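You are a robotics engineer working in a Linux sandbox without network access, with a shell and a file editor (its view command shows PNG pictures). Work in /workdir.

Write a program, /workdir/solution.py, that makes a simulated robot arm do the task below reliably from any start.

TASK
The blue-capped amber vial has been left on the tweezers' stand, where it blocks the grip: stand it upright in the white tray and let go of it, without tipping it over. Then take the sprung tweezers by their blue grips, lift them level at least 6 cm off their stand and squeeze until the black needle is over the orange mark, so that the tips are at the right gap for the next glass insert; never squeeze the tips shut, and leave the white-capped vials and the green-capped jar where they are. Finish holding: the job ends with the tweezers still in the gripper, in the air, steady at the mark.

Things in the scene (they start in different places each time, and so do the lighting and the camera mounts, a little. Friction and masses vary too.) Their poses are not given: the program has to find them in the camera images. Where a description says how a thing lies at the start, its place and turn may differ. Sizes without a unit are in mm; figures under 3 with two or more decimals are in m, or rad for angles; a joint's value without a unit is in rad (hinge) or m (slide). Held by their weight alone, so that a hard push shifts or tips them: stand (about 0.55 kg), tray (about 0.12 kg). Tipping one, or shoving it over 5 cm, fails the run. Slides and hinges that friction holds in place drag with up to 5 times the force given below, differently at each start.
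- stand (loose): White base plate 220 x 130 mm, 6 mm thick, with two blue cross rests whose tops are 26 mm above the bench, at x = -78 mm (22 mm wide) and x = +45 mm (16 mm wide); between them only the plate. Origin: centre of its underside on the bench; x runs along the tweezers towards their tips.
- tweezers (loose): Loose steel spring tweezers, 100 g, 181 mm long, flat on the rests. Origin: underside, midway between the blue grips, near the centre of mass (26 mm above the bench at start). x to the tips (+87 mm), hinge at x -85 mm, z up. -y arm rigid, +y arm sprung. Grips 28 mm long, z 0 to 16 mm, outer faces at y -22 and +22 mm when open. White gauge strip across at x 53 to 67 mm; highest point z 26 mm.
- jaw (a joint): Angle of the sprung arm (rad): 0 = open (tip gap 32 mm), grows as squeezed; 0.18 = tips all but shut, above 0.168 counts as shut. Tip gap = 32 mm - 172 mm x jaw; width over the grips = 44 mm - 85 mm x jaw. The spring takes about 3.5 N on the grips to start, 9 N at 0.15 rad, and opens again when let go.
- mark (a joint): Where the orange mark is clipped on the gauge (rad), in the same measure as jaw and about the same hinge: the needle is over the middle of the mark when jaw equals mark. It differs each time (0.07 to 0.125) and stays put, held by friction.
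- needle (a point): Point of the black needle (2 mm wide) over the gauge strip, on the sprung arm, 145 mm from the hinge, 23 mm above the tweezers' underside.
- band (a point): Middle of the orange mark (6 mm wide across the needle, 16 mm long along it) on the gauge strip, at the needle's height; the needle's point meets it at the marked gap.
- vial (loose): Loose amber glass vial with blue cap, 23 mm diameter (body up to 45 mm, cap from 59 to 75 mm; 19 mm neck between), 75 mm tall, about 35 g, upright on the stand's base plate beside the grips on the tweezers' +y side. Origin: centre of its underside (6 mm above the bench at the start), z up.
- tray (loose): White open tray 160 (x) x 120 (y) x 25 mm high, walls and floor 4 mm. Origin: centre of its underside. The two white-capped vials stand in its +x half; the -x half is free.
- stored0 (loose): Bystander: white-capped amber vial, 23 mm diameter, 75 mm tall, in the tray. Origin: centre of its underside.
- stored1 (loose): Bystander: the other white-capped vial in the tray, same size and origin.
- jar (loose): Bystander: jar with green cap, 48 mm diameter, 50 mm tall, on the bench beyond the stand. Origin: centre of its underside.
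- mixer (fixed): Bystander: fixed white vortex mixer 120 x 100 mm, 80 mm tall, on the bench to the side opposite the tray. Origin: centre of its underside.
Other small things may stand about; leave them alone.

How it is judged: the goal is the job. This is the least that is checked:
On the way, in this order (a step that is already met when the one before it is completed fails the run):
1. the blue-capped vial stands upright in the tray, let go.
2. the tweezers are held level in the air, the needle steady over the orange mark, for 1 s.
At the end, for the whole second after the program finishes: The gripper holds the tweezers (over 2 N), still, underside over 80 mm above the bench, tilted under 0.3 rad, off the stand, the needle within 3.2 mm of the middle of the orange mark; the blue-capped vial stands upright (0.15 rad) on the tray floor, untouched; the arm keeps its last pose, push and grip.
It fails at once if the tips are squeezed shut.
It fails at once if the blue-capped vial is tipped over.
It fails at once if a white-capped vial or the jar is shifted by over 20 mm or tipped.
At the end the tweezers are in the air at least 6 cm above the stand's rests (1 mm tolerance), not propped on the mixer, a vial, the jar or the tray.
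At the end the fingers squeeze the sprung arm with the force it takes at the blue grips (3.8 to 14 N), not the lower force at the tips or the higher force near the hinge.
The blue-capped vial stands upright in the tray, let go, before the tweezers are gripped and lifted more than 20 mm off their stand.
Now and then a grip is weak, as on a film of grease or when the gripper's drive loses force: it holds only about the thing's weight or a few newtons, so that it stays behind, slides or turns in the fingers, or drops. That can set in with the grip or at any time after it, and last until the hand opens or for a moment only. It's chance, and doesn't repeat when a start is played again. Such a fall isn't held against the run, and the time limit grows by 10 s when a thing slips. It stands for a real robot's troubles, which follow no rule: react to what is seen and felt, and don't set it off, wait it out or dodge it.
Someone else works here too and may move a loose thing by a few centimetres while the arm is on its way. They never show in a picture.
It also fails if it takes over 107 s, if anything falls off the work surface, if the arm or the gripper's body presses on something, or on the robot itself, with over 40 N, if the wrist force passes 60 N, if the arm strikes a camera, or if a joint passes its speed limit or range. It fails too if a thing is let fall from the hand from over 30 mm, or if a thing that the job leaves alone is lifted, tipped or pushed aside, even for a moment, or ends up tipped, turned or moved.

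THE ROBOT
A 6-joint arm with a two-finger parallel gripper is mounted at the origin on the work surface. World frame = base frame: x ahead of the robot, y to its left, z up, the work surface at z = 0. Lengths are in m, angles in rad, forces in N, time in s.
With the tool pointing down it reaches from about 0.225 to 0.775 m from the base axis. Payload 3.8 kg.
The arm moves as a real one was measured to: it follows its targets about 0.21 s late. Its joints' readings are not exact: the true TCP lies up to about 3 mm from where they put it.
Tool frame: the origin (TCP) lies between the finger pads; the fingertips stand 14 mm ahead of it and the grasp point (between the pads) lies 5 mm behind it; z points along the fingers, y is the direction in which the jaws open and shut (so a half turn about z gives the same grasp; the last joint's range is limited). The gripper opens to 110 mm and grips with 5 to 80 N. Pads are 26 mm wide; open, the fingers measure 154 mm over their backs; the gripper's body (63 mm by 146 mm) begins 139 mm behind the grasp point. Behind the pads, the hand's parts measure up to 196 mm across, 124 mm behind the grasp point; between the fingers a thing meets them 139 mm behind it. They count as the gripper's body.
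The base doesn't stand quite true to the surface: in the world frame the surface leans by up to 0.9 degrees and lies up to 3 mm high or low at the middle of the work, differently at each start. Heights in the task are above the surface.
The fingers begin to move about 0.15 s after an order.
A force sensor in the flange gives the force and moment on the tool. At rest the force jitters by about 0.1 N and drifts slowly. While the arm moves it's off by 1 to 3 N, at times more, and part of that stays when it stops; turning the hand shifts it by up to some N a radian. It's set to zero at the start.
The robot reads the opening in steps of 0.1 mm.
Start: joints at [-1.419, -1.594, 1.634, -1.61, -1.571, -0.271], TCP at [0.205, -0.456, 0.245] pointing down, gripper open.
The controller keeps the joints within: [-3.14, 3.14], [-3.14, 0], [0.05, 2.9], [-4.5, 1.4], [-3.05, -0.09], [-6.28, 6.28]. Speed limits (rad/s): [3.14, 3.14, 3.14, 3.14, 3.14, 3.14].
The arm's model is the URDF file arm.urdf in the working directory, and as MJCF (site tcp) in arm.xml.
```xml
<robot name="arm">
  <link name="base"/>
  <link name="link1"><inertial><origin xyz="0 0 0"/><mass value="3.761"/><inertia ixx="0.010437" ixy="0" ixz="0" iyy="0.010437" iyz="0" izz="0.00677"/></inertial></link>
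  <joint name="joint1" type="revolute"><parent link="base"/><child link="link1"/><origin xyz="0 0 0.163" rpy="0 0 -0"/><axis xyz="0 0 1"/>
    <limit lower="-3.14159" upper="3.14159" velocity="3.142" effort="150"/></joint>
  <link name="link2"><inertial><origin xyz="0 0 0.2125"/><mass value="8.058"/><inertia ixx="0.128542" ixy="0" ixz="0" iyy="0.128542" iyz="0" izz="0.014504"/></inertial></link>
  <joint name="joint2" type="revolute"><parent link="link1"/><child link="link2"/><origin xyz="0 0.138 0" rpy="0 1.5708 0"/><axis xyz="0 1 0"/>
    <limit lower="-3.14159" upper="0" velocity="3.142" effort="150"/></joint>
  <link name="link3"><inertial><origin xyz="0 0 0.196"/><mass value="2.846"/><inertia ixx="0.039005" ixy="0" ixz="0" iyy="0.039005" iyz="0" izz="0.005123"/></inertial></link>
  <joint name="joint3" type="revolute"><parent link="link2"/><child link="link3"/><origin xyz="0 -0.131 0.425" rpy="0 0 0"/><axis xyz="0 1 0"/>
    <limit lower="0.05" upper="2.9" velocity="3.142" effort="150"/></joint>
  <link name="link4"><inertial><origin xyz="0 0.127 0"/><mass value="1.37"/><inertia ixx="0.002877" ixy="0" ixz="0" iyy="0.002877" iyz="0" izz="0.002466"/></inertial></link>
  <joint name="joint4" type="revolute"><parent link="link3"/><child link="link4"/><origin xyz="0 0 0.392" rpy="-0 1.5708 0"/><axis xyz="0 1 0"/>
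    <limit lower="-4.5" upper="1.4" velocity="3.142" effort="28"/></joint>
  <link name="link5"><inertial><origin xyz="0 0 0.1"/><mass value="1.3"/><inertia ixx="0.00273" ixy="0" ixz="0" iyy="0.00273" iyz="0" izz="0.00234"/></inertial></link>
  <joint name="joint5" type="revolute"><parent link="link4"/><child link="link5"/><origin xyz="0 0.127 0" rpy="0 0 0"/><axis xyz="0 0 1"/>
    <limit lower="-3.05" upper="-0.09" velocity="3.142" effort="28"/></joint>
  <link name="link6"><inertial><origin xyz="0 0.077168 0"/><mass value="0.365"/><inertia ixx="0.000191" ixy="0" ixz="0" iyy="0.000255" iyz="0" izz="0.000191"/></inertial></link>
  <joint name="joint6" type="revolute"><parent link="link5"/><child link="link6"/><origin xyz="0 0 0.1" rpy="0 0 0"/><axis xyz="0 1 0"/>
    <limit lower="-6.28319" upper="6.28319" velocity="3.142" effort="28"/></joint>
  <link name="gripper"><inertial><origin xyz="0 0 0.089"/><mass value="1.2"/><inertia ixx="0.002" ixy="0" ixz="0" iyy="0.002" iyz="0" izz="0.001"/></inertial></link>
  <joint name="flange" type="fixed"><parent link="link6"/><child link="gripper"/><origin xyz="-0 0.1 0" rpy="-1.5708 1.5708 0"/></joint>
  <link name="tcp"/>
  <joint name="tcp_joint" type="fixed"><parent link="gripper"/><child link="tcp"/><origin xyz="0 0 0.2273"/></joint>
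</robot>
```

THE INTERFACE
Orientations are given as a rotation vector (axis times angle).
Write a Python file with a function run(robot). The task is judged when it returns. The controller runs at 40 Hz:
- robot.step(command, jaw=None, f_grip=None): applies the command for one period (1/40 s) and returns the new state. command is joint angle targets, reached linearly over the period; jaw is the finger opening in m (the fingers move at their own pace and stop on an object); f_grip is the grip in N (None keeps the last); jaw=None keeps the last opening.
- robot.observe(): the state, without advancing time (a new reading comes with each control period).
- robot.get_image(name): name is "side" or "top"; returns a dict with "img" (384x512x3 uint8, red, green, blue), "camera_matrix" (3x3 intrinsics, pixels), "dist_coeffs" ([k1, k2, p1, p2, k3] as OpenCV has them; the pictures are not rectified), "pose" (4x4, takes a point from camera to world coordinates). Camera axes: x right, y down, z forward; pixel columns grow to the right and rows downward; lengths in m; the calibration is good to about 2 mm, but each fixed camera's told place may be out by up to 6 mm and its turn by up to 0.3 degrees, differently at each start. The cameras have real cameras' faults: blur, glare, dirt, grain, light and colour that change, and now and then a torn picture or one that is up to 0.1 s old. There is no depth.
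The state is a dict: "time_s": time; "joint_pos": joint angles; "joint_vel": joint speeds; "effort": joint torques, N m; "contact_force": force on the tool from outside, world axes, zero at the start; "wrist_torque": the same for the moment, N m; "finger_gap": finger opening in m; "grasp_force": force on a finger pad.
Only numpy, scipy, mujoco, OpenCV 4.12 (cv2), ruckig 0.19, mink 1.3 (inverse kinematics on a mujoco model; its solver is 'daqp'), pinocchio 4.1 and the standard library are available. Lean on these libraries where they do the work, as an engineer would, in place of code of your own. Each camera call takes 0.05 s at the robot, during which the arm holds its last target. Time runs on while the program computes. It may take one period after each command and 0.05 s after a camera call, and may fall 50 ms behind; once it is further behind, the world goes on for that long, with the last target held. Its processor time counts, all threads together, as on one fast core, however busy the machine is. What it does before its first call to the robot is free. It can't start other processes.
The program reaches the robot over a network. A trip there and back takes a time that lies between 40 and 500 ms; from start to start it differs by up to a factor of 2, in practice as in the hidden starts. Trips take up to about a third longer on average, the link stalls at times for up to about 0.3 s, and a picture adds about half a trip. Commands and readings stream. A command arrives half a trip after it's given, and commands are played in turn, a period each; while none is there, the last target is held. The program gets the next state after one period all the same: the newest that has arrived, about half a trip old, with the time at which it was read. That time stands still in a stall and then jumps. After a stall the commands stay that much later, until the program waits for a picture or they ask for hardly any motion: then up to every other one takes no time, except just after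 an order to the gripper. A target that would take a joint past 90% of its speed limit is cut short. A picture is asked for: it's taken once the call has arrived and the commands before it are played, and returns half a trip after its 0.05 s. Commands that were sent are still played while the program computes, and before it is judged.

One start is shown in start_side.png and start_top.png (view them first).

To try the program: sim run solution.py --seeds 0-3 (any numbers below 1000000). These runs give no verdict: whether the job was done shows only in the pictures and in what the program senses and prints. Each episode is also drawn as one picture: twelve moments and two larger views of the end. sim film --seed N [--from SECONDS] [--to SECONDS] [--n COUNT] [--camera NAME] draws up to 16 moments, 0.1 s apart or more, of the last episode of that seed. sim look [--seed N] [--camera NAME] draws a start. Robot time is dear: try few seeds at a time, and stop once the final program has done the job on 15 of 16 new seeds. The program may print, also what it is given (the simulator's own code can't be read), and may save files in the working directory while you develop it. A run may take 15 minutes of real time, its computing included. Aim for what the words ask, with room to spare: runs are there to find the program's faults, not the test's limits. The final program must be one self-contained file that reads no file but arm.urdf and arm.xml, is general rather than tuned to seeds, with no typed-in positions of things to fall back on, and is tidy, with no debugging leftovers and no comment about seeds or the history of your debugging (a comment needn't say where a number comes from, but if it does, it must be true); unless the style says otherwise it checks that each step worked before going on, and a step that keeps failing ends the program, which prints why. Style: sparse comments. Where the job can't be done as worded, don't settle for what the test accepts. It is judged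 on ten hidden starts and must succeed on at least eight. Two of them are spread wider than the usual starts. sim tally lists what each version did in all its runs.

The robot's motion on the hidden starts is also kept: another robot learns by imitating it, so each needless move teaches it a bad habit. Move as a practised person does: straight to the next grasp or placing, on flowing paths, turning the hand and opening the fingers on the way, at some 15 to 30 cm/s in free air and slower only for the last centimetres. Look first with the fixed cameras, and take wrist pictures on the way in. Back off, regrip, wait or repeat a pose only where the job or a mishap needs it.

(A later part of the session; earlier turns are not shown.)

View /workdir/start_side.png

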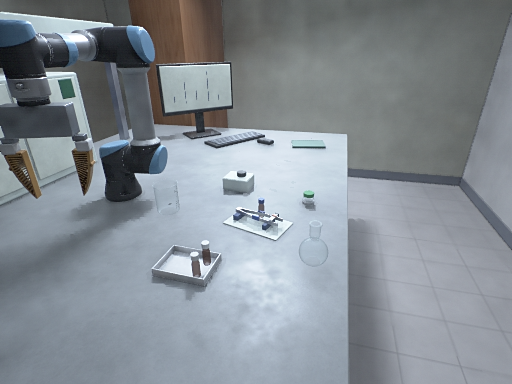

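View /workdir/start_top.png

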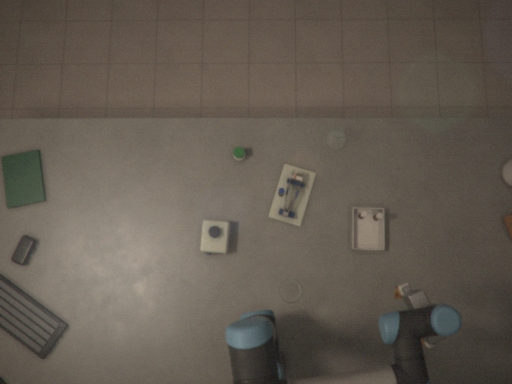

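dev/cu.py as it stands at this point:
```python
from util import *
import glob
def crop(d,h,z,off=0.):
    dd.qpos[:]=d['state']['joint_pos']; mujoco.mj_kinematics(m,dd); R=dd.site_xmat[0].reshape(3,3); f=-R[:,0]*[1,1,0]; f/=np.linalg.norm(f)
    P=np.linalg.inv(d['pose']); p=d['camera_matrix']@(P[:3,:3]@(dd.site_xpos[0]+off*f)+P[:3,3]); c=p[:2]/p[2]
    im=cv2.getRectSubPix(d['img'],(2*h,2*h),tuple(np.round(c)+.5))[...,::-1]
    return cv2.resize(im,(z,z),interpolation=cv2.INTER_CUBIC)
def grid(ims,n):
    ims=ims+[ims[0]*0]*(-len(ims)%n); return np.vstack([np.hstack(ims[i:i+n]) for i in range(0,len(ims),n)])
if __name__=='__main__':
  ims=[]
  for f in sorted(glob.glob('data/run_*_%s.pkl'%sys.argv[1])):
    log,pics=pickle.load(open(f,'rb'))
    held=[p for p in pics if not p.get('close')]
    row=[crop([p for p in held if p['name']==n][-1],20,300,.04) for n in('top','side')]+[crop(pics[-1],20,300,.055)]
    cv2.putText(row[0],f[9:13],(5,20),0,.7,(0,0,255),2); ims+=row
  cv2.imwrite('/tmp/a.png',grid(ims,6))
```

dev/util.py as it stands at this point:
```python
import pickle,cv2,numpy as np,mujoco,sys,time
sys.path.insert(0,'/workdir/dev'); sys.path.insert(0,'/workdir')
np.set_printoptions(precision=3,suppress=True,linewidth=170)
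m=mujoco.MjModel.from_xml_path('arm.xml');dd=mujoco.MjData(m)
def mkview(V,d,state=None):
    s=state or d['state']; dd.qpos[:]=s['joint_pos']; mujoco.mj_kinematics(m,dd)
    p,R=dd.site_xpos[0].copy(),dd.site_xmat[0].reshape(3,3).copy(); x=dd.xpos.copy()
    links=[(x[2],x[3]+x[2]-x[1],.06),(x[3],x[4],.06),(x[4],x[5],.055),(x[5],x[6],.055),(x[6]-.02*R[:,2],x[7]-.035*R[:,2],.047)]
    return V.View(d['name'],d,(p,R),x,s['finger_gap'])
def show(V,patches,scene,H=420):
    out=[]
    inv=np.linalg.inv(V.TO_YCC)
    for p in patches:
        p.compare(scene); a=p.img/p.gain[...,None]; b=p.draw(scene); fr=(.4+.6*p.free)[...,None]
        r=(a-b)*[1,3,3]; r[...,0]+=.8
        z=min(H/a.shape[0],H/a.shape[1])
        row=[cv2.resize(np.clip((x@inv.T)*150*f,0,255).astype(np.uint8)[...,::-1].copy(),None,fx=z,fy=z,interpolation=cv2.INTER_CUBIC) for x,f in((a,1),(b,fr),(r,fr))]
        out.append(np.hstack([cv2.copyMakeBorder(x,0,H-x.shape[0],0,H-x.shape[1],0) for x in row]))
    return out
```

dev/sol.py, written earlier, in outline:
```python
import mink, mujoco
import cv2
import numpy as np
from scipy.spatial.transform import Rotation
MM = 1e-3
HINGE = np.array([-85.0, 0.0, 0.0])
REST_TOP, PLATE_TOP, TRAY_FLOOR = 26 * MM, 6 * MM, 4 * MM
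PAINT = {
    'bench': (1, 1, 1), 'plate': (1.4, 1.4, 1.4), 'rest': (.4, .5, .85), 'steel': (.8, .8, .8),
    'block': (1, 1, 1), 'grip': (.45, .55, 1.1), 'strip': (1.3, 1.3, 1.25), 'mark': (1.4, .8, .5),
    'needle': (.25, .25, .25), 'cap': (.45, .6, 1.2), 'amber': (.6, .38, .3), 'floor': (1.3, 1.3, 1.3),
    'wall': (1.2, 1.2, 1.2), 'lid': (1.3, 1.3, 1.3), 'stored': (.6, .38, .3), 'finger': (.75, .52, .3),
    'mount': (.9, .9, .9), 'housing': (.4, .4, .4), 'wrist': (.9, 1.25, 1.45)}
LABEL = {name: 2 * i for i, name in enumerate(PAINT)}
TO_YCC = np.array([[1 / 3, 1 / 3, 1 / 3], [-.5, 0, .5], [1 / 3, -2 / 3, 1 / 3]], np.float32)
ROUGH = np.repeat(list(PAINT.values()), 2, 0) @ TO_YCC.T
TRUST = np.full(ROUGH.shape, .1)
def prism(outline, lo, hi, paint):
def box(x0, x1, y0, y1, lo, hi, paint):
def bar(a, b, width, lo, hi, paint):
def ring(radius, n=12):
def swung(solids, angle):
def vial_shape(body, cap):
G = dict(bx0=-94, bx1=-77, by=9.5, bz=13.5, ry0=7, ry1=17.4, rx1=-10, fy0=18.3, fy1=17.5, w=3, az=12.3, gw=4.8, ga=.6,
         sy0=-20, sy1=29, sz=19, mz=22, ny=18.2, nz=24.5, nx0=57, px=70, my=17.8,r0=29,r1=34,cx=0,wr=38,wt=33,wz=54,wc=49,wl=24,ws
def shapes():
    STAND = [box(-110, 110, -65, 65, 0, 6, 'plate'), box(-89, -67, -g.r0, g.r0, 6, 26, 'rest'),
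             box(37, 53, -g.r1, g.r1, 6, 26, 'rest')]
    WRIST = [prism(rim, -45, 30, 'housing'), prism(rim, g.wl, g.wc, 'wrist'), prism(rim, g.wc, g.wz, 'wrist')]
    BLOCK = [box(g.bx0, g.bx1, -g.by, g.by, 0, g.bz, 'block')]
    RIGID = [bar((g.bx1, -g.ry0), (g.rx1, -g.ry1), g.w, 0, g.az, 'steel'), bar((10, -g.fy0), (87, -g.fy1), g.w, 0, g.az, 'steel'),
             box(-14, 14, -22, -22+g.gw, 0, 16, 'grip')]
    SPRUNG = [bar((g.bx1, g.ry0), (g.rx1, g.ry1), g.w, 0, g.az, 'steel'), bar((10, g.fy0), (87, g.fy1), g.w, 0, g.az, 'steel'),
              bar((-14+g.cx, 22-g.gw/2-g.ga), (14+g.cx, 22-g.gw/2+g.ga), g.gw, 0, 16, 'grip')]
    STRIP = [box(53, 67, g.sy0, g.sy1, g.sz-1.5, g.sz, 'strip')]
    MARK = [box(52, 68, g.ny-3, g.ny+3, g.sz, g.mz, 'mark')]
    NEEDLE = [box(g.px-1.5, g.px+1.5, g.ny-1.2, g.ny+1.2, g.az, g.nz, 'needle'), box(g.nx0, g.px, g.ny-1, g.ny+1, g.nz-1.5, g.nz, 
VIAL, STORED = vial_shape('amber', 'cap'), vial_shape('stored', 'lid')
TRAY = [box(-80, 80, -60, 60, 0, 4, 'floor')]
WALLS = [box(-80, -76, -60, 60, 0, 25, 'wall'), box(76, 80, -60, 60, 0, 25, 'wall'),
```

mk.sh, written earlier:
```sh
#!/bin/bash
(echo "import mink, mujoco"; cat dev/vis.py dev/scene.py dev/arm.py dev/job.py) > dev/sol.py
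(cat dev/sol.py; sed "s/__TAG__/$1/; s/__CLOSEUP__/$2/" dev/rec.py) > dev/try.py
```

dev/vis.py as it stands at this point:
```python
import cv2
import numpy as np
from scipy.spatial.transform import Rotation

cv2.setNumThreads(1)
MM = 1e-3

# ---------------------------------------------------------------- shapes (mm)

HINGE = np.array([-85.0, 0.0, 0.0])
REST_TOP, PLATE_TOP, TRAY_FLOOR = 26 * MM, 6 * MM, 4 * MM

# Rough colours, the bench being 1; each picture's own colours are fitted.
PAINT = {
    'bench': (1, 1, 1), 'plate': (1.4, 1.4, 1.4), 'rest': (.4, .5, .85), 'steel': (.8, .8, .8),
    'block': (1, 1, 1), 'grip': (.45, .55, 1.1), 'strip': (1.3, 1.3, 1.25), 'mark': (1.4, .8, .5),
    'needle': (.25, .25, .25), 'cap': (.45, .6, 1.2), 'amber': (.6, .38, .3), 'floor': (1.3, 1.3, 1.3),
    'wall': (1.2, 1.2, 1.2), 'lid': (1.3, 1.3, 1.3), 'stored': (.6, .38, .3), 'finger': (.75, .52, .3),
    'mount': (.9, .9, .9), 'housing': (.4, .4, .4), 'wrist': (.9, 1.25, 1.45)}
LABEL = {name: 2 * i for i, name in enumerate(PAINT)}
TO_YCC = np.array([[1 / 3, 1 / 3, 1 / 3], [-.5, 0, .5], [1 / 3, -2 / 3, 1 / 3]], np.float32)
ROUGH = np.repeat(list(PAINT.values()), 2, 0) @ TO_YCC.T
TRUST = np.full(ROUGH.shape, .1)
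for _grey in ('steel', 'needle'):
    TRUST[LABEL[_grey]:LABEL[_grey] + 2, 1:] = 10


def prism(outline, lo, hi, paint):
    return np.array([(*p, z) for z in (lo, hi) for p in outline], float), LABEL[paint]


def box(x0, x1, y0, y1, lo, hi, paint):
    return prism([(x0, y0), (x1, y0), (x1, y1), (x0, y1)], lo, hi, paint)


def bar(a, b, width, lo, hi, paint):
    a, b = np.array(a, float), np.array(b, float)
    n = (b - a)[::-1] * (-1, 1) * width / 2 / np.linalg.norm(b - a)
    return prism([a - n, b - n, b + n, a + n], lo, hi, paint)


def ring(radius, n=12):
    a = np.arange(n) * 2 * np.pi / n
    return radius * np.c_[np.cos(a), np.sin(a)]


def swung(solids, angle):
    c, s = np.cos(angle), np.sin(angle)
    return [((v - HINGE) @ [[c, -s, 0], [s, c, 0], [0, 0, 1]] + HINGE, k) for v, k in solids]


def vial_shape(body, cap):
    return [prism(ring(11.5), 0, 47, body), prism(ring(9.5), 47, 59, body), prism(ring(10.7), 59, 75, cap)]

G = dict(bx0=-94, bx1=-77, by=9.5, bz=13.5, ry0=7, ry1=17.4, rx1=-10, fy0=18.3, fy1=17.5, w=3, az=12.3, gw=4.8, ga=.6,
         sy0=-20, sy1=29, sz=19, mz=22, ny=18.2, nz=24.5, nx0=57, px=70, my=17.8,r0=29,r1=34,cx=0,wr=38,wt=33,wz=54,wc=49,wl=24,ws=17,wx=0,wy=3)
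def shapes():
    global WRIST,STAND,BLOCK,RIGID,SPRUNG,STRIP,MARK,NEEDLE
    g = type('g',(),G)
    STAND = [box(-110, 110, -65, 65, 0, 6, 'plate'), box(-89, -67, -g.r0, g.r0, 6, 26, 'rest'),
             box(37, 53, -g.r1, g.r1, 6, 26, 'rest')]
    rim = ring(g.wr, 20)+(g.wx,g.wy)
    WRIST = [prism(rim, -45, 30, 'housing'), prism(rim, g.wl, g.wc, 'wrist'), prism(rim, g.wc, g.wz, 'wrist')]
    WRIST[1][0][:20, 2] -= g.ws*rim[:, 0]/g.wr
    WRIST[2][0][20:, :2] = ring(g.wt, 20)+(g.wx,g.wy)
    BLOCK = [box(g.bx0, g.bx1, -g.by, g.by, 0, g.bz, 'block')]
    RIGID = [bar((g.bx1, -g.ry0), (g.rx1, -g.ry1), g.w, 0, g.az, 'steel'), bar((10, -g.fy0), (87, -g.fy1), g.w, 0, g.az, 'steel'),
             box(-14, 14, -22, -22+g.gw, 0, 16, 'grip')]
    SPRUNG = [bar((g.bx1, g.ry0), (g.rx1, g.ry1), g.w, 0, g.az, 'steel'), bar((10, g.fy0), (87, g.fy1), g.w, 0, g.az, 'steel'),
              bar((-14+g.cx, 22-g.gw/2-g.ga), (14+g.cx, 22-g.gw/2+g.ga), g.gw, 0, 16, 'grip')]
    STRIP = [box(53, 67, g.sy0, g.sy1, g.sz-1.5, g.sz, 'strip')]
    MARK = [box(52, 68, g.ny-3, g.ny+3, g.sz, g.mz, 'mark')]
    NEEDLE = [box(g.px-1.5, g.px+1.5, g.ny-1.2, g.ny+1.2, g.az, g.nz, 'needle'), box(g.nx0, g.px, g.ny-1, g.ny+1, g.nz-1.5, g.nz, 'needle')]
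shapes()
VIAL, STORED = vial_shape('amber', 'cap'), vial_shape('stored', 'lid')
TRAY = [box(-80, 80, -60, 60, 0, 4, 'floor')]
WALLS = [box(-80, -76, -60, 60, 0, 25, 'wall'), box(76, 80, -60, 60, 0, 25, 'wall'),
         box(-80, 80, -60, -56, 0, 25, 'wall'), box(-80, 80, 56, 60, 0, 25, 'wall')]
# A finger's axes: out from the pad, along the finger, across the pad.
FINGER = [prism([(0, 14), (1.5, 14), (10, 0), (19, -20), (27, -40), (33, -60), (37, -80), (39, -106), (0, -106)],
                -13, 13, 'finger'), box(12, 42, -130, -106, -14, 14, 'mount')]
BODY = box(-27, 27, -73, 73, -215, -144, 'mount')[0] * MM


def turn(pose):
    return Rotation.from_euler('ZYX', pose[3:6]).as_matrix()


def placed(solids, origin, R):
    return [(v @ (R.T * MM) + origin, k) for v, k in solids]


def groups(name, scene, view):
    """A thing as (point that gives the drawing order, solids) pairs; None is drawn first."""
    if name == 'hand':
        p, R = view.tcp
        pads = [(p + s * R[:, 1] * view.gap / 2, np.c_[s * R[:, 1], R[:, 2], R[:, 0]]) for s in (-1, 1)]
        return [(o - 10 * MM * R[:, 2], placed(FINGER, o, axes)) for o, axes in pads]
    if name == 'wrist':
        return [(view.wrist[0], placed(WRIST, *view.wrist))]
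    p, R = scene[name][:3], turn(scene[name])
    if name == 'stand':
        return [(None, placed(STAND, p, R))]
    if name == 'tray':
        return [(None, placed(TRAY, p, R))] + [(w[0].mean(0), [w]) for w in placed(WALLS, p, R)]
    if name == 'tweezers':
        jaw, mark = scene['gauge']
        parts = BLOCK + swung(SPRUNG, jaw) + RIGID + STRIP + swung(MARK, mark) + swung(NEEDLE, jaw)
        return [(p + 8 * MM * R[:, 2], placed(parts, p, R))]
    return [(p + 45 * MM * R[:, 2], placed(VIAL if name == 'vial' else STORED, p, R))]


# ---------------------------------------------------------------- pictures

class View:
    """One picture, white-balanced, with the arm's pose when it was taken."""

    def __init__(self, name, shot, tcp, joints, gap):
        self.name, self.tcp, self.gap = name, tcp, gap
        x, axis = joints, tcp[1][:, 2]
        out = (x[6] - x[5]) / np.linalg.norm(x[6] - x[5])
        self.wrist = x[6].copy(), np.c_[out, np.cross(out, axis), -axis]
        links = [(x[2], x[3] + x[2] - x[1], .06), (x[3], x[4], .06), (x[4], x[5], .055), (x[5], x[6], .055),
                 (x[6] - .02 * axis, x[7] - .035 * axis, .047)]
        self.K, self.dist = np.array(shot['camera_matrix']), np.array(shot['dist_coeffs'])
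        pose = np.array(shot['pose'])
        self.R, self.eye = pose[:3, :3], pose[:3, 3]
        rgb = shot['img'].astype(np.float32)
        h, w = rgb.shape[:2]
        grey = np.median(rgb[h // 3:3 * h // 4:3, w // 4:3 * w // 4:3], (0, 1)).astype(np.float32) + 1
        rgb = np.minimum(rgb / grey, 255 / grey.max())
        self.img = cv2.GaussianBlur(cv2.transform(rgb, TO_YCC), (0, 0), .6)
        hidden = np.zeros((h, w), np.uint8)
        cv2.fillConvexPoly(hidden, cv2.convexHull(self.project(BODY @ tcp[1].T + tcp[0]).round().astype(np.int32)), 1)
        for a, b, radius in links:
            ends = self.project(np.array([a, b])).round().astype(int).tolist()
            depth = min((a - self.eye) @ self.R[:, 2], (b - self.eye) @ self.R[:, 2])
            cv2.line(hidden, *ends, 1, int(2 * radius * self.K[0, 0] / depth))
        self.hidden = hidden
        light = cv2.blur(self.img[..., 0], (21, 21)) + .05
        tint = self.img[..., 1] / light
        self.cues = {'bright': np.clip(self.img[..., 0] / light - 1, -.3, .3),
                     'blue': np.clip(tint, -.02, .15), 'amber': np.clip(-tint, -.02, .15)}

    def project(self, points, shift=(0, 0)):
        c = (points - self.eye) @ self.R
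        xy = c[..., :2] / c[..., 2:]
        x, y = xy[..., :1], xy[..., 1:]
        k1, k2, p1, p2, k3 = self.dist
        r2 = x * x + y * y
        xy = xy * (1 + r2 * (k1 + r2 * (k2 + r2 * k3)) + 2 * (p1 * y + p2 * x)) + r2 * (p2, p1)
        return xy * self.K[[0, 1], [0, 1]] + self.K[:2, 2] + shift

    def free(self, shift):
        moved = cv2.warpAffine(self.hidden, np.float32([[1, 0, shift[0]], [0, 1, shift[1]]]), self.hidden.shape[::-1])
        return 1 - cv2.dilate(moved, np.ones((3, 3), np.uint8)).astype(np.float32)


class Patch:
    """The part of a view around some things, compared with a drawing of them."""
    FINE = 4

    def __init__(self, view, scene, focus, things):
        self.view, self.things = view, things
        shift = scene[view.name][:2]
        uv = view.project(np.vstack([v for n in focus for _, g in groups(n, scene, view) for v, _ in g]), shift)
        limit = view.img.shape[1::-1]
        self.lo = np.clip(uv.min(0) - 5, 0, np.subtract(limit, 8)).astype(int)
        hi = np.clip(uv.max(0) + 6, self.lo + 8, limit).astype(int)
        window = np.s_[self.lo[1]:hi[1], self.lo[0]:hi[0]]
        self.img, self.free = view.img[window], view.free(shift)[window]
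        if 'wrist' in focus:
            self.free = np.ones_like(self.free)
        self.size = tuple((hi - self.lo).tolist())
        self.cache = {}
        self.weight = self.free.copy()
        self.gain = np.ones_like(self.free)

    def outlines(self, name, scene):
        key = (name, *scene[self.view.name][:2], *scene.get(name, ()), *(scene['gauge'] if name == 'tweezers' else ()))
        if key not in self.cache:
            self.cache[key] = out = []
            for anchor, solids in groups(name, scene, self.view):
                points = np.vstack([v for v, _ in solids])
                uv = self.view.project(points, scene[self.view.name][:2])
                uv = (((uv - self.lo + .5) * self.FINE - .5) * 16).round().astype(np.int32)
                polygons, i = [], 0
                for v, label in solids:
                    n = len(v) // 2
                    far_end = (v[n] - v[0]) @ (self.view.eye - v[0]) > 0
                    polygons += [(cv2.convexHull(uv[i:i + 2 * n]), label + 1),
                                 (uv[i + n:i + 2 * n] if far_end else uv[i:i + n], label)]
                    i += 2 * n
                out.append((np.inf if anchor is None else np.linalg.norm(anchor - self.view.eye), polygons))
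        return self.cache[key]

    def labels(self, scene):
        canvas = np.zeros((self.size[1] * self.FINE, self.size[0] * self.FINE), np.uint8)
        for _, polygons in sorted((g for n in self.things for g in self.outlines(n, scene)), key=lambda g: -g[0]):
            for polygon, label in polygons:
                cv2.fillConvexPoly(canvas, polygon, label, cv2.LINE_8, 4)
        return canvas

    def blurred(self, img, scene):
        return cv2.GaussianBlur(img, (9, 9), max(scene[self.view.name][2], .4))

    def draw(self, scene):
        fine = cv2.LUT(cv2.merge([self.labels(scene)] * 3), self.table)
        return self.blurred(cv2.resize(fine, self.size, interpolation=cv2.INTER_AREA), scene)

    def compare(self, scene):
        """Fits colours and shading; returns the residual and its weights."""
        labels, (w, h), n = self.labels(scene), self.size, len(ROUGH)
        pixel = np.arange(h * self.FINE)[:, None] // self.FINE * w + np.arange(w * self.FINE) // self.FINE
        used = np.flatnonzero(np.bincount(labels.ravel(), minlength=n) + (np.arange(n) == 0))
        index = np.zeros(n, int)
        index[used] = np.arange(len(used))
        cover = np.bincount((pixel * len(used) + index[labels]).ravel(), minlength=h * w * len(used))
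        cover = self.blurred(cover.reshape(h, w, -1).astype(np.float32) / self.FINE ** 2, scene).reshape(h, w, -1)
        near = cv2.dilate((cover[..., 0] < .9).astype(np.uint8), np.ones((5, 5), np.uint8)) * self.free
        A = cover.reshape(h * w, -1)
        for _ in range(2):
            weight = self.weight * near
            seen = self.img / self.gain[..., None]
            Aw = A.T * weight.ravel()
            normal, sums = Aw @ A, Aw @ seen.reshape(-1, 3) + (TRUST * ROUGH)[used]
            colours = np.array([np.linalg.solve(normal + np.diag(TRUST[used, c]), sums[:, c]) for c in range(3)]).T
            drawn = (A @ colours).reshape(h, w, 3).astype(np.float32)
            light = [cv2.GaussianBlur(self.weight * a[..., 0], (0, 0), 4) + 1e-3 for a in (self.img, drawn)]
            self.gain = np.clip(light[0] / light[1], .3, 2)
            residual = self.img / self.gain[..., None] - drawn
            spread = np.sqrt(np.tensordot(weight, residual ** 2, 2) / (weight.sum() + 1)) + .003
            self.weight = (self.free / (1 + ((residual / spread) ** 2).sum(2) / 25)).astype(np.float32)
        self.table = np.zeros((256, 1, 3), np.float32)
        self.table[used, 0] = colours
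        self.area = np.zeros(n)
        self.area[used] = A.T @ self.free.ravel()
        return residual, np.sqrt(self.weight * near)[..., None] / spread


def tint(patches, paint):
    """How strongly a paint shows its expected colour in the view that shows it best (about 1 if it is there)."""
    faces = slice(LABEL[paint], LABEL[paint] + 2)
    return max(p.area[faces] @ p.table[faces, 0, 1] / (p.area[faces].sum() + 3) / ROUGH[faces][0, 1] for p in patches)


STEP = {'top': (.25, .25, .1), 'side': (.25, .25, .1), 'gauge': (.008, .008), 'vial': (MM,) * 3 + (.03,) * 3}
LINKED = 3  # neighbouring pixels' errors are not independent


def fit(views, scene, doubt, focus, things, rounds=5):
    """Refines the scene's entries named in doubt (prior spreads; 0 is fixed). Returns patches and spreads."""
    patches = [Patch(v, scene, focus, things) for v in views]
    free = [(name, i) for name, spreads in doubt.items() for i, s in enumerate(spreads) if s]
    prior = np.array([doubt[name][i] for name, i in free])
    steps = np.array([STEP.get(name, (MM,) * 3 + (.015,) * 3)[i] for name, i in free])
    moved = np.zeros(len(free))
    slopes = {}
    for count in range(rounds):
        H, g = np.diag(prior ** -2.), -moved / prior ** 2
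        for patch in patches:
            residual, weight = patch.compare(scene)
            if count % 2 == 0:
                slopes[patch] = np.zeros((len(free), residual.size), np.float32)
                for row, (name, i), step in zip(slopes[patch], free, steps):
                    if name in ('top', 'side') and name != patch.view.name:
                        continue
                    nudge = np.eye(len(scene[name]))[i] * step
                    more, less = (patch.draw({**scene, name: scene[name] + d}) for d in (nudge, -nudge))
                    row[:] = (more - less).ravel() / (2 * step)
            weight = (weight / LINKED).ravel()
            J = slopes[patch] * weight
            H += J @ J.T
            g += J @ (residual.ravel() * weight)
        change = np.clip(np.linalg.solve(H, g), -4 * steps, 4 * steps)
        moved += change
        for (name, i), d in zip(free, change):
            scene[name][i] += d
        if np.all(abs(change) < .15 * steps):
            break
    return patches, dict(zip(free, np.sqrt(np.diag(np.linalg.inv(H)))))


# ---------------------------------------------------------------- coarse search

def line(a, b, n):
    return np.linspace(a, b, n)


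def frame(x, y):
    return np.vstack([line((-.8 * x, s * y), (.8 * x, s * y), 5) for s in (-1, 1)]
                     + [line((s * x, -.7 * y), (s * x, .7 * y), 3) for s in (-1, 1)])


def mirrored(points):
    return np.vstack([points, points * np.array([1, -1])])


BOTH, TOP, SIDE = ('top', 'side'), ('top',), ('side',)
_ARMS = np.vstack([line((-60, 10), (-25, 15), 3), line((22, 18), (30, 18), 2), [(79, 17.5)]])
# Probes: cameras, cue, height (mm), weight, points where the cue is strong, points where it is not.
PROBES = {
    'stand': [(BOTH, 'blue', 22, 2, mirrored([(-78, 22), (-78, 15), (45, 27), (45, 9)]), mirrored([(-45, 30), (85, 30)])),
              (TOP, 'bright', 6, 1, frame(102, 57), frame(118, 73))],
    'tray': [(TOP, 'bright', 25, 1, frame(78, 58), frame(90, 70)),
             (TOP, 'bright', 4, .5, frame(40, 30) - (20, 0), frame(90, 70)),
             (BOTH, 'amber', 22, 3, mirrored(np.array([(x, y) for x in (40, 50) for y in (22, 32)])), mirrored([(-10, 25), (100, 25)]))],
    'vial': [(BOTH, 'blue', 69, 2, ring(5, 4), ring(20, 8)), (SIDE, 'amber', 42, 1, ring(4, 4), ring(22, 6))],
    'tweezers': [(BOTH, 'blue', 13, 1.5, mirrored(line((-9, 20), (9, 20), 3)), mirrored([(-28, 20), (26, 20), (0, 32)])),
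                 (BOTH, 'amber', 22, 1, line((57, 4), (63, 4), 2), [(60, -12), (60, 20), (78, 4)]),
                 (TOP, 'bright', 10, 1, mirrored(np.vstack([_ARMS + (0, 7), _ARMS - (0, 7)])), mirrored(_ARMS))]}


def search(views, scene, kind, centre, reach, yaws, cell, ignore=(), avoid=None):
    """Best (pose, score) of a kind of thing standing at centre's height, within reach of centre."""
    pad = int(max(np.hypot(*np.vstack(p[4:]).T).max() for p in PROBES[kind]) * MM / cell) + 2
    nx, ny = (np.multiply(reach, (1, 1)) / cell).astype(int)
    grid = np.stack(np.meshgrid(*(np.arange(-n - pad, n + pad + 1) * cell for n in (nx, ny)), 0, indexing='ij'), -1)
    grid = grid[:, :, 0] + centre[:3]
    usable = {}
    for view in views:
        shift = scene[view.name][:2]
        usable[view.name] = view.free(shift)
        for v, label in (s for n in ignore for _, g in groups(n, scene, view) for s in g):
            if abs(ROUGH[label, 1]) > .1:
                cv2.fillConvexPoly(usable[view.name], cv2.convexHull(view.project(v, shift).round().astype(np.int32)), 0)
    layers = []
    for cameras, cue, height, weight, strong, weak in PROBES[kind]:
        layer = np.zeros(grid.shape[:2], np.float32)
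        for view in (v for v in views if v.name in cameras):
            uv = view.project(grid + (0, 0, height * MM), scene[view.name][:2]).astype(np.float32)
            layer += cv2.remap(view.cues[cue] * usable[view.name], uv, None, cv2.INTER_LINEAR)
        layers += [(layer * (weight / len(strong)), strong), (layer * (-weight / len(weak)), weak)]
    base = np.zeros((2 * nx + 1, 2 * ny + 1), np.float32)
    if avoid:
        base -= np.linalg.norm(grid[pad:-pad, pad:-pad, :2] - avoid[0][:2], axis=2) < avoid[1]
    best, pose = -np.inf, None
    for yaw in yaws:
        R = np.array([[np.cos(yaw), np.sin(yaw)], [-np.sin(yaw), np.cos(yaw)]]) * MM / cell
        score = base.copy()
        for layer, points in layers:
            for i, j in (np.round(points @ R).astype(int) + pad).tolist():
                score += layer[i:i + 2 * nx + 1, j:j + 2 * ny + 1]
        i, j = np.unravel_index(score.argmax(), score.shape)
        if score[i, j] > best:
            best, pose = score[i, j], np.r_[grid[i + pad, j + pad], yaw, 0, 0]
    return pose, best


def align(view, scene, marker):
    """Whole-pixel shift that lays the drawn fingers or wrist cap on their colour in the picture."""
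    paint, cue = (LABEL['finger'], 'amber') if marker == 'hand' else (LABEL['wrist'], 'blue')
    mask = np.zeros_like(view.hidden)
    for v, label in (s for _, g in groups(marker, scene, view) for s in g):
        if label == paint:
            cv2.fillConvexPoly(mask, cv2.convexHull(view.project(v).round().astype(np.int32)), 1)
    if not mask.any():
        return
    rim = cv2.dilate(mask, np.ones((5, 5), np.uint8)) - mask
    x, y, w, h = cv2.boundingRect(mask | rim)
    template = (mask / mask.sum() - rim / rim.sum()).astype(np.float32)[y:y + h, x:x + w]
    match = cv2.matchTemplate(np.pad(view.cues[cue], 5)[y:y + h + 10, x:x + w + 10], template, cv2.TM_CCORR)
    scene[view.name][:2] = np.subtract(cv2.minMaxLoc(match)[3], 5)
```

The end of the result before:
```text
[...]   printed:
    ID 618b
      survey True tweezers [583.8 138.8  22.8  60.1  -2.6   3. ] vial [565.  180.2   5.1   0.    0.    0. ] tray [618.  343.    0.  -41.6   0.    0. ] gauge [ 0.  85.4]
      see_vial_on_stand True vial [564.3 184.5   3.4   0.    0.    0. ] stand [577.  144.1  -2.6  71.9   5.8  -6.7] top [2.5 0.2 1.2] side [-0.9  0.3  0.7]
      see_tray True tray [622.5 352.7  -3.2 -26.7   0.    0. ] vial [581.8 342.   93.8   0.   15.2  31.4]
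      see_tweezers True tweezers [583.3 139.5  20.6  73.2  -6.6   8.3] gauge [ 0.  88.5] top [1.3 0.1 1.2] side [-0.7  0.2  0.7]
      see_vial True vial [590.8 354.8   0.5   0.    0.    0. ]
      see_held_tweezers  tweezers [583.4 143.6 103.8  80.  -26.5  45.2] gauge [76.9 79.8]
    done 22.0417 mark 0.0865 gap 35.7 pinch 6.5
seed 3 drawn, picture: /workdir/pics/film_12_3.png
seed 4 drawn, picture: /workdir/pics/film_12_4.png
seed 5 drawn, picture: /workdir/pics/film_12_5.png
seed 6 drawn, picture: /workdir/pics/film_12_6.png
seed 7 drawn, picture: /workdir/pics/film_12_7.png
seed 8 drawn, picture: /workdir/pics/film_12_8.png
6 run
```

```bash
cd /workdir; python dev/cu.py b; cat > dev/ev.py <<'E'
from util import *
import glob
for f in sorted(glob.glob(sys.argv[1])):
    log,pics=pickle.load(open(f,'rb')); print(f,[int(np.median(p['img'][128:288,128:384])) for p in pics])
    i=pics[7]['i']; seg=log[i:pics[8]['i']]
    g=[(s['finger_gap']*1e3,s['grasp_force'],s['wrist_torque'],s['joint_pos']) for s in seg if 44.5<s['finger_gap']*1e3<60]
    c=[x for x in g if x[1]>.03]
    dd.qpos[:]=g[-1][3]; mujoco.mj_kinematics(m,dd); R=dd.site_xmat[0].reshape(3,3)
    pre=np.mean([x[2] for x in g if x[1]<=.03],0); tq=[(x[2]-pre)@R[:,0] for x in c if x[0]>45.6]
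    print('   first contact',c[0][0] if c else None,'torque',np.round(np.mean(tq),3) if tq else None, 'tcp',dd.site_xpos[0]*1e3)
    # row shifts against the first picture of the camera
    for k,p in enumerate(pics[2:]):
        a=[q for q in pics if q['name']==p['name']][0]
        A,B=[cv2.cvtColor(x['img'],cv2.COLOR_RGB2GRAY).astype(np.float32) for x in(a,p)]
        sh=[cv2.phaseCorrelate(A[r:r+48].copy(),B[r:r+48].copy(),cv2.createHanningWindow((512,48),cv2.CV_32F)) for r in range(0,384,48)]
        bad=[(j,np.round(s[0],1),round(s[1],2)) for j,s in enumerate(sh) if s[1]>.3 and np.abs(s[0]).max()>.8]
        if bad: print('   torn?',k+2,p['name'],bad)
E
python dev/ev.py 'data/run_*.pkl'
```

View /tmp/a.png

```text
data/run_01f4_b.pkl [104, 209, 106, 207, 123, 204, 105, 207, 105, 206, 210]
   first contact 44.504999999999995 torque None tcp [486.956 136.047  32.985]
   torn? 10 side [(0, array([  4.5, -16.7]), 0.34)]
data/run_55f6_b.pkl [118, 106, 107, 124, 140, 109, 101, 114, 81, 112, 115]
   first contact 44.504999999999995 torque None tcp [611.324  -4.935  32.511]
   torn? 7 side [(0, array([0.7, 1.9]), 0.35)]
data/run_618b_b.pkl [86, 174, 72, 169, 80, 175, 102, 172, 102, 172, 170]
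   first contact 45.15 torque None tcp [583.719 139.381  27.993]
   torn? 2 top [(1, array([-0.2,  0.8]), 0.38)]
data/run_62b2_b.pkl [135, 241, 137, 242, 149, 240, 133, 241, 137, 240, 245]
   first contact 44.891999999999996 torque None tcp [508.265 -51.178  28.233]
data/run_8817_a.pkl [131, 171, 128, 170, 122, 169, 227, 157, 115, 164, 172]
   first contact 52.245 torque -0.07 tcp [542.756  34.015  31.671]
data/run_cccb_a.pkl [58, 164, 92, 180, 64, 169, 66, 171, 179, 166, 194]
   first contact 48.891 torque 0.026 tcp [544.172  71.64   28.386]
   torn? 10 side [(0, array([-2.4, -9.7]), 0.41)]
data/run_cf54_b.pkl [63, 126, 90, 132, 107, 131, 73, 127, 91, 130, 136]
   first contact 46.311 torque -0.156 tcp [558.977  28.581  27.821]
   torn? 3 side [(0, array([-17.1,   4.1]), 0.3)]
   torn? 9 side [(0, array([-9.2,  3.8]), 0.32)]
data/run_db2e_a.pkl [114, 182, 113, 186, 115, 183, 113, 170, 114, 175, 184]
   first contact 46.44 torque 0.077 tcp [645.017  84.867  31.952]
   torn? 5 side [(0, array([0.1, 3.4]), 0.41)]
data/run_fdc6_b.pkl [107, 175, 74, 180, 86, 176, 105, 183, 108, 182, 180]
   first contact 49.66499999999999 torque 0.068 tcp [503.682  78.836  33.711]
   torn? 5 side [(0, array([0.5, 0.9]), 0.33)]
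```

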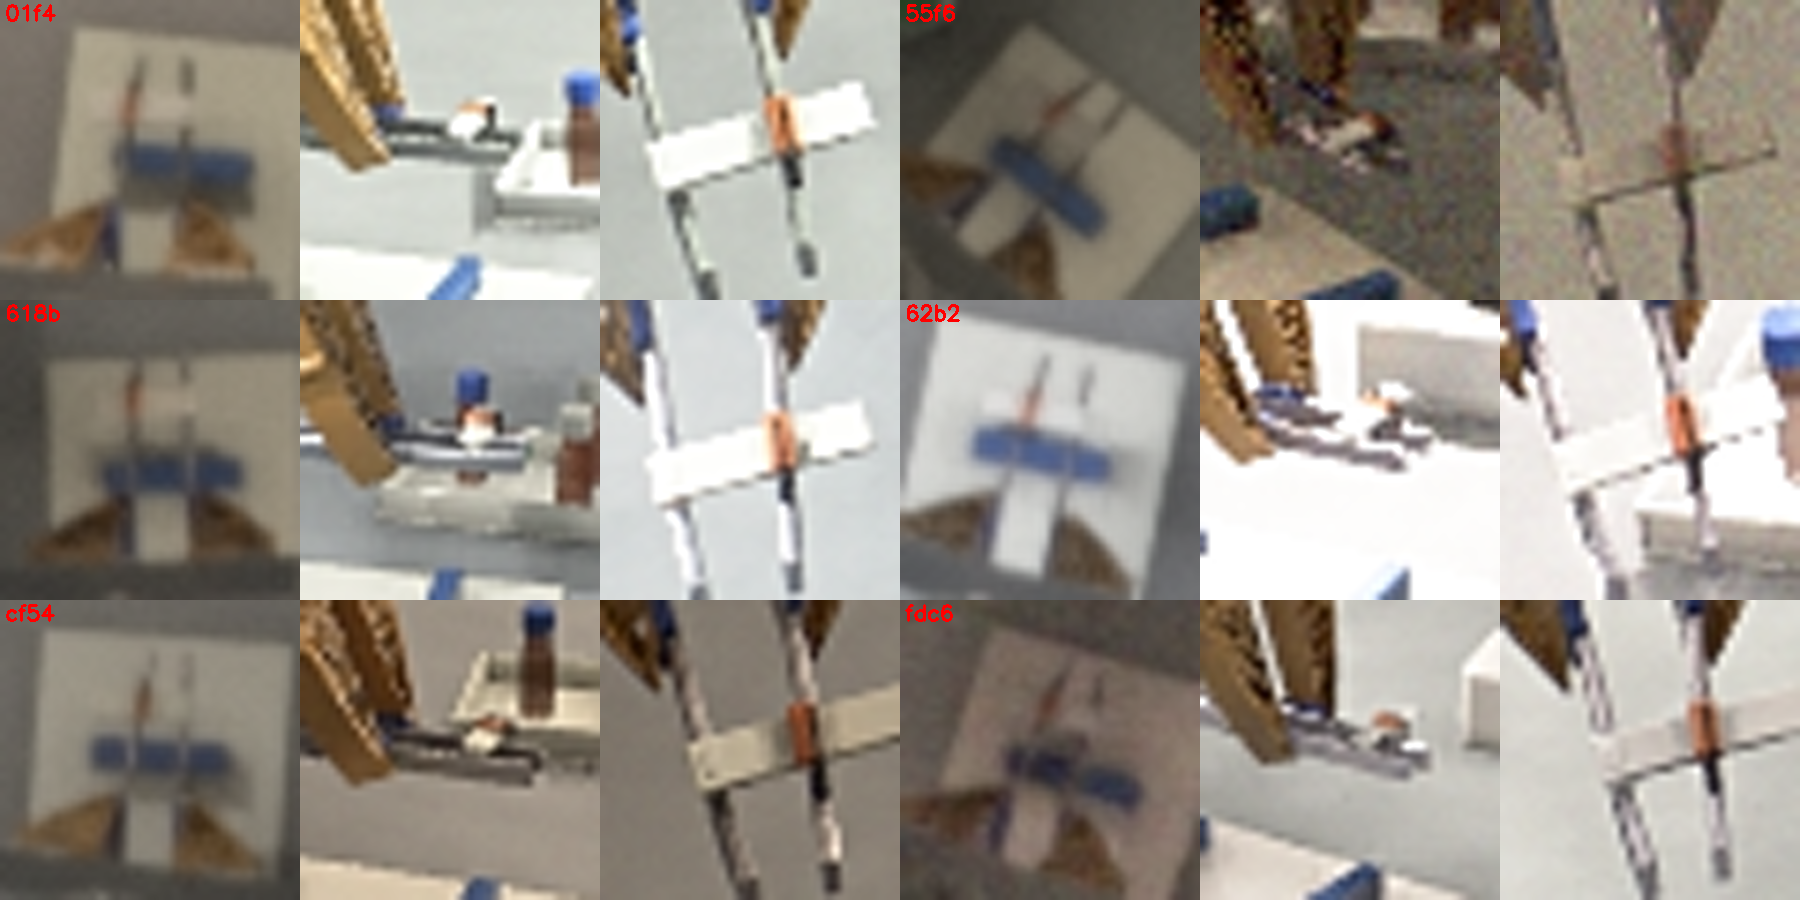

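```bash
cd /workdir; python - <<'E'
s=open('dev/vis.py').read()
s=s.replace("global WRIST,","global VIAL,WRIST,").replace("wx=0,wy=3","wx=0,wy=3,vr=11.5,vz0=0,vz1=47,vc=10.7,gz=16,sx0=53,sx1=67")
s=s.replace("    BLOCK = [","    VIAL = [prism(ring(g.vr), g.vz0, g.vz1, 'amber'), prism(ring(9.5), g.vz1, 59, 'amber'), prism(ring(g.vc), 59, 75, 'cap')]\n    BLOCK = [")
s=s.replace("VIAL, STORED = vial_shape('amber', 'cap'), vial_shape('stored', 'lid')\n","").replace("VIAL if name == 'vial' else STORED","VIAL")
s=s.replace("0, 16, 'grip'","0, g.gz, 'grip'")
open('dev/vis.py','w').write(s)
E
dev/mk.sh b True
cat > dev/cal3.py <<'E'
from util import *
import sol as V, glob, copy, json
from scipy.spatial.transform import Rotation as Rot
def closeup(vs,sc):
    v=vs[-1]; s2={'side':sc['side'].copy(),'gauge':sc['gauge'].copy()}; s2['side'][2]=.6
    V.fit([v],s2,{'side':(2,2,0)},['hand'],['hand'],6)
    p0,R0=vs[-2].tcp; p,R=v.tcp; D=R@R0.T
    s2['tweezers']=np.r_[p+D@(sc['tweezers'][:3]-p0),Rot.from_matrix(D@V.turn(sc['tweezers'])).as_euler('ZYX')]
    V.fit([v],s2,{'tweezers':(.003,)*3+(.05,.02,.02)},['tweezers'],['hand','tweezers'],8)
    ps,sd=V.fit([v],s2,{'tweezers':(.002,)*3+(.05,.02,.02),'gauge':(.02,.02)},['tweezers'],['hand','tweezers'],6)
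    return ps,s2
def process(f):
    log,pics=pickle.load(open(f,'rb')); vs=[mkview(V,d) for d in pics]; sc=V.Scene(); items=[]
    def add(views,doubt,focus,things,s=None):
        s=copy.deepcopy(dict(s or sc)); items.append((views,s,doubt,focus,things))
    sc.survey(vs[:2]); F=(.003,.003,.002,.03,.006,.006)
    add(vs[:2],{'stand':F,'tweezers':F,'vial':V.UPRIGHT,'gauge':(0,.02),**V.shifts(.5)},['stand','vial'],['stand','tweezers','vial'])
    sc.register(vs[2:4]); sc.see_vial_on_stand(vs[2:4]); sc.register(vs[6:8]); sc.see_tweezers(vs[6:8],False)
    add(vs[6:8],{'stand':F,'tweezers':F,'gauge':(0,.02),**V.shifts(.3)},['stand'],['stand','tweezers','hand'])
    sc.see_held_tweezers(vs[8:10],sc['tweezers']+np.r_[vs[9].tcp[0][2]-.0334-sc['stand'][2]]*[0,0,1,0,0,0],sc.mark())
    held=sc['gauge'].copy(); ps,s2=closeup(vs,sc)
    add(vs[-1:],{'tweezers':(.002,)*3+(.05,.02,.02),'gauge':(.02,.02)},['tweezers'],['hand','tweezers'],s2)
    gap=vs[-1].gap*1e3
    print(f[9:13],'read',np.array(sc.readings).ravel()*1e3,'mean %.1f'%(sc.mark()*1e3),'held',held*1e3,'close',s2['gauge']*1e3,'diff mm %.2f'%(145*(s2['gauge'][0]-s2['gauge'][1])),'gap %.1f F %.2f'%(gap,pics[-1]['state']['grasp_force']),'ideal gap %.2f'%(gap+90*(s2['gauge'][0]-s2['gauge'][1])))
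    return items
if __name__=='__main__':
  keys='bx0 bx1 by bz ry0 ry1 fy0 w az gw ga sy0 sy1 sz mz ny nz nx0 px r0 r1 vr vz0 vz1 vc'.split(); G0=dict(V.G)
  items=[i for f in sorted(glob.glob('data/run_*_[ab].pkl')) for i in process(f)]
  for it in range(5):
    H=np.eye(len(keys))/1.5**2; g=np.array([(G0[k]-V.G[k])/1.5**2 for k in keys])
    for views,sc,doubt,focus,things in items:
        ps,_=V.fit(views,sc,doubt,focus,things,2)
        free=[(n,i) for n in doubt for i,s in enumerate(doubt[n]) if s]
        h=np.diag([0]*len(keys)+[doubt[n][i]**-2. for n,i in free]); gg=np.zeros(len(h))
        for n,i in free:
            if i>3: gg[len(keys)+free.index((n,i))]=-sc[n][i]/doubt[n][i]**2*(len(views)>1)
        for p in ps:
            r,w=p.compare(sc); w=w.ravel()/3; J=[]
            for k in keys:
                o=[]
                for d in(.8,-.8):
                    V.G[k]+=d;V.shapes();p.cache={};o.append(p.draw(sc));V.G[k]-=d
                J.append((o[0]-o[1]).ravel()*w/1.6)
            V.shapes();p.cache={}
            for n,i in free:
                st=V.STEP.get(n,(.001,)*3+(.015,)*3)[i]; e=np.eye(len(sc[n]))[i]*st
                J.append((p.draw({**sc,n:sc[n]+e})-p.draw({**sc,n:sc[n]-e})).ravel()*w/2/st)
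            J=np.array(J);h+=J@J.T;gg+=J@(r.ravel()*w)
        K=len(keys); X=np.linalg.solve(h[K:,K:],h[K:,:K]).T; H+=h[:K,:K]-X@h[K:,:K]; g+=gg[:K]-X@gg[K:]
    for k,d in zip(keys,np.linalg.solve(H,g)): V.G[k]+=d
    V.shapes(); print({k:round(float(V.G[k]),1) for k in keys})
  [process(f) for f in sorted(glob.glob('data/run_*_[ab].pkl'))]
E
export OMP_NUM_THREADS=1 OPENBLAS_NUM_THREADS=1; time python dev/cal3.py
```

```text
01f4 read [76.238  3.746 75.928  3.986] mean 76.1 held [67.827 67.687] close [68.968 71.016] diff mm -0.30 gap 36.6 F 6.07 ideal gap 36.45
55f6 read [96.128  2.737 99.303  3.591] mean 97.3 held [90.209 90.827] close [88.667 89.868] diff mm -0.17 gap 34.8 F 6.87 ideal gap 34.72
618b read [85.351  3.235 89.434  4.341] mean 86.8 held [78.527 79.87 ] close [77.004 74.456] diff mm 0.37 gap 35.7 F 6.47 ideal gap 35.96
62b2 read [85.681  3.431 78.926  3.654] mean 82.5 held [74.394 78.427] close [78.841 84.698] diff mm -0.85 gap 36.1 F 6.62 ideal gap 35.59
8817 read [99.587  2.903 90.96   4.987] mean 97.4 held [88.971 96.949] close [ 88.638 101.632] diff mm -1.88 gap 34.7 F 6.94 ideal gap 33.53
cccb read [107.33    4.405 107.039   4.697] mean 107.2 held [104.591 101.847] close [102.732 109.7  ] diff mm -1.01 gap 34.2 F 7.34 ideal gap 33.56
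cf54 read [103.211   4.013 107.612   4.11 ] mean 105.4 held [ 98.872 104.432] close [102.383 112.09 ] diff mm -1.41 gap 34.2 F 7.40 ideal gap 33.31
db2e read [107.754   5.005 102.724   5.596] mean 105.5 held [105.684  99.49 ] close [99.941 99.697] diff mm 0.04 gap 34.2 F 7.35 ideal gap 34.21
fdc6 read [113.827   3.691 105.828   5.229] mean 111.2 held [110.744 101.831] close [107.29  109.297] diff mm -0.29 gap 33.7 F 7.58 ideal gap 33.49
{'bx0': -93.4, 'bx1': -77.0, 'by': 9.8, 'bz': 13.8, 'ry0': 7.0, 'ry1': 17.9, 'fy0': 18.8, 'w': 3.3, 'az': 12.0, 'gw': 4.6, 'ga': 0.8, 'sy0': -21.8, 'sy1': 27.0, 'sz': 19.5, 'mz': 22.3, 'ny': 18.2, 'nz': 24.7, 'nx0': 57.0, 'px': 70.1, 'r0': 29.5, 'r1': 33.6, 'vr': 11.0, 'vz0': 1.8, 'vz1': 46.3, 'vc': 10.5}
{'bx0': -93.2, 'bx1': -76.9, 'by': 9.9, 'bz': 13.7, 'ry0': 7.1, 'ry1': 18.0, 'fy0': 19.0, 'w': 3.5, 'az': 11.7, 'gw': 4.5, 'ga': 1.0, 'sy0': -22.7, 'sy1': 26.6, 'sz': 19.8, 'mz': 22.4, 'ny': 18.2, 'nz': 25.2, 'nx0': 57.4, 'px': 70.1, 'r0': 29.6, 'r1': 33.4, 'vr': 10.8, 'vz0': 2.9, 'vz1': 46.0, 'vc': 10.4}
{'bx0': -93.1, 'bx1': -76.8, 'by': 10.0, 'bz': 13.7, 'ry0': 7.2, 'ry1': 18.1, 'fy0': 19.1, 'w': 3.6, 'az': 11.6, 'gw': 4.4, 'ga': 1.2, 'sy0': -23.2, 'sy1': 26.4, 'sz': 19.9, 'mz': 22.5, 'ny': 18.2, 'nz': 25.5, 'nx0': 57.6, 'px': 70.1, 'r0': 29.6, 'r1': 33.3, 'vr': 10.6, 'vz0': 3.6, 'vz1': 46.2, 'vc': 10.3}
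{'bx0': -93.1, 'bx1': -76.6, 'by': 10.0, 'bz': 13.7, 'ry0': 7.2, 'ry1': 18.2, 'fy0': 19.1, 'w': 3.7, 'az': 11.5, 'gw': 4.4, 'ga': 1.2, 'sy0': -23.3, 'sy1': 26.4, 'sz': 19.9, 'mz': 22.4, 'ny': 18.2, 'nz': 25.8, 'nx0': 57.8, 'px': 70.0, 'r0': 29.5, 'r1': 33.3, 'vr': 10.5, 'vz0': 4.2, 'vz1': 46.6, 'vc': 10.2}
{'bx0': -93.1, 'bx1': -76.7, 'by': 10.1, 'bz': 13.6, 'ry0': 7.3, 'ry1': 18.3, 'fy0': 19.1, 'w': 3.8, 'az': 11.4, 'gw': 4.3, 'ga': 1.2, 'sy0': -23.4, 'sy1': 26.5, 'sz': 19.8, 'mz': 22.3, 'ny': 18.3, 'nz': 25.9, 'nx0': 57.9, 'px': 70.0, 'r0': 29.5, 'r1': 33.3, 'vr': 10.4, 'vz0': 4.3, 'vz1': 46.5, 'vc': 10.2}
01f4 read [80.095  3.816 77.106  3.771] mean 78.6 held [75.5   73.531] close [74.629 76.488] diff mm -0.27 gap 36.6 F 6.07 ideal gap 36.47
55f6 read [99.624  2.694 98.235  3.827] mean 99.2 held [93.449 93.657] close [93.907 95.791] diff mm -0.27 gap 34.8 F 6.87 ideal gap 34.66
618b read [85.249  3.201 89.046  3.847] mean 86.8 held [84.942 84.713] close [83.209 79.533] diff mm 0.53 gap 35.7 F 6.47 ideal gap 36.06
62b2 read [91.175  3.097 84.764  3.78 ] mean 88.6 held [86.227 87.679] close [87.317 91.101] diff mm -0.55 gap 36.1 F 6.62 ideal gap 35.78
8817 read [103.891   2.742 110.218   5.279] mean 105.2 held [ 94.275 103.863] close [ 98.569 110.994] diff mm -1.80 gap 34.7 F 6.94 ideal gap 33.58
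cccb read [112.314   4.492 108.512   5.132] mean 110.7 held [112.992 109.45 ] close [108.697 117.043] diff mm -1.21 gap 34.2 F 7.34 ideal gap 33.43
cf54 read [109.163   4.009 115.84    3.798] mean 112.7 held [107.341 112.502] close [110.531 120.318] diff mm -1.42 gap 34.2 F 7.40 ideal gap 33.30
db2e read [107.154   4.898 103.692   6.155] mean 105.8 held [104.852 100.241] close [104.952 105.171] diff mm -0.03 gap 34.2 F 7.35 ideal gap 34.17
fdc6 read [117.14    3.953 109.905   5.565] mean 114.7 held [111.172 105.163] close [111.365 112.406] diff mm -0.15 gap 33.7 F 7.58 ideal gap 33.58

real	1m49.884s
user	1m48.845s
sys	0m0.863s
```

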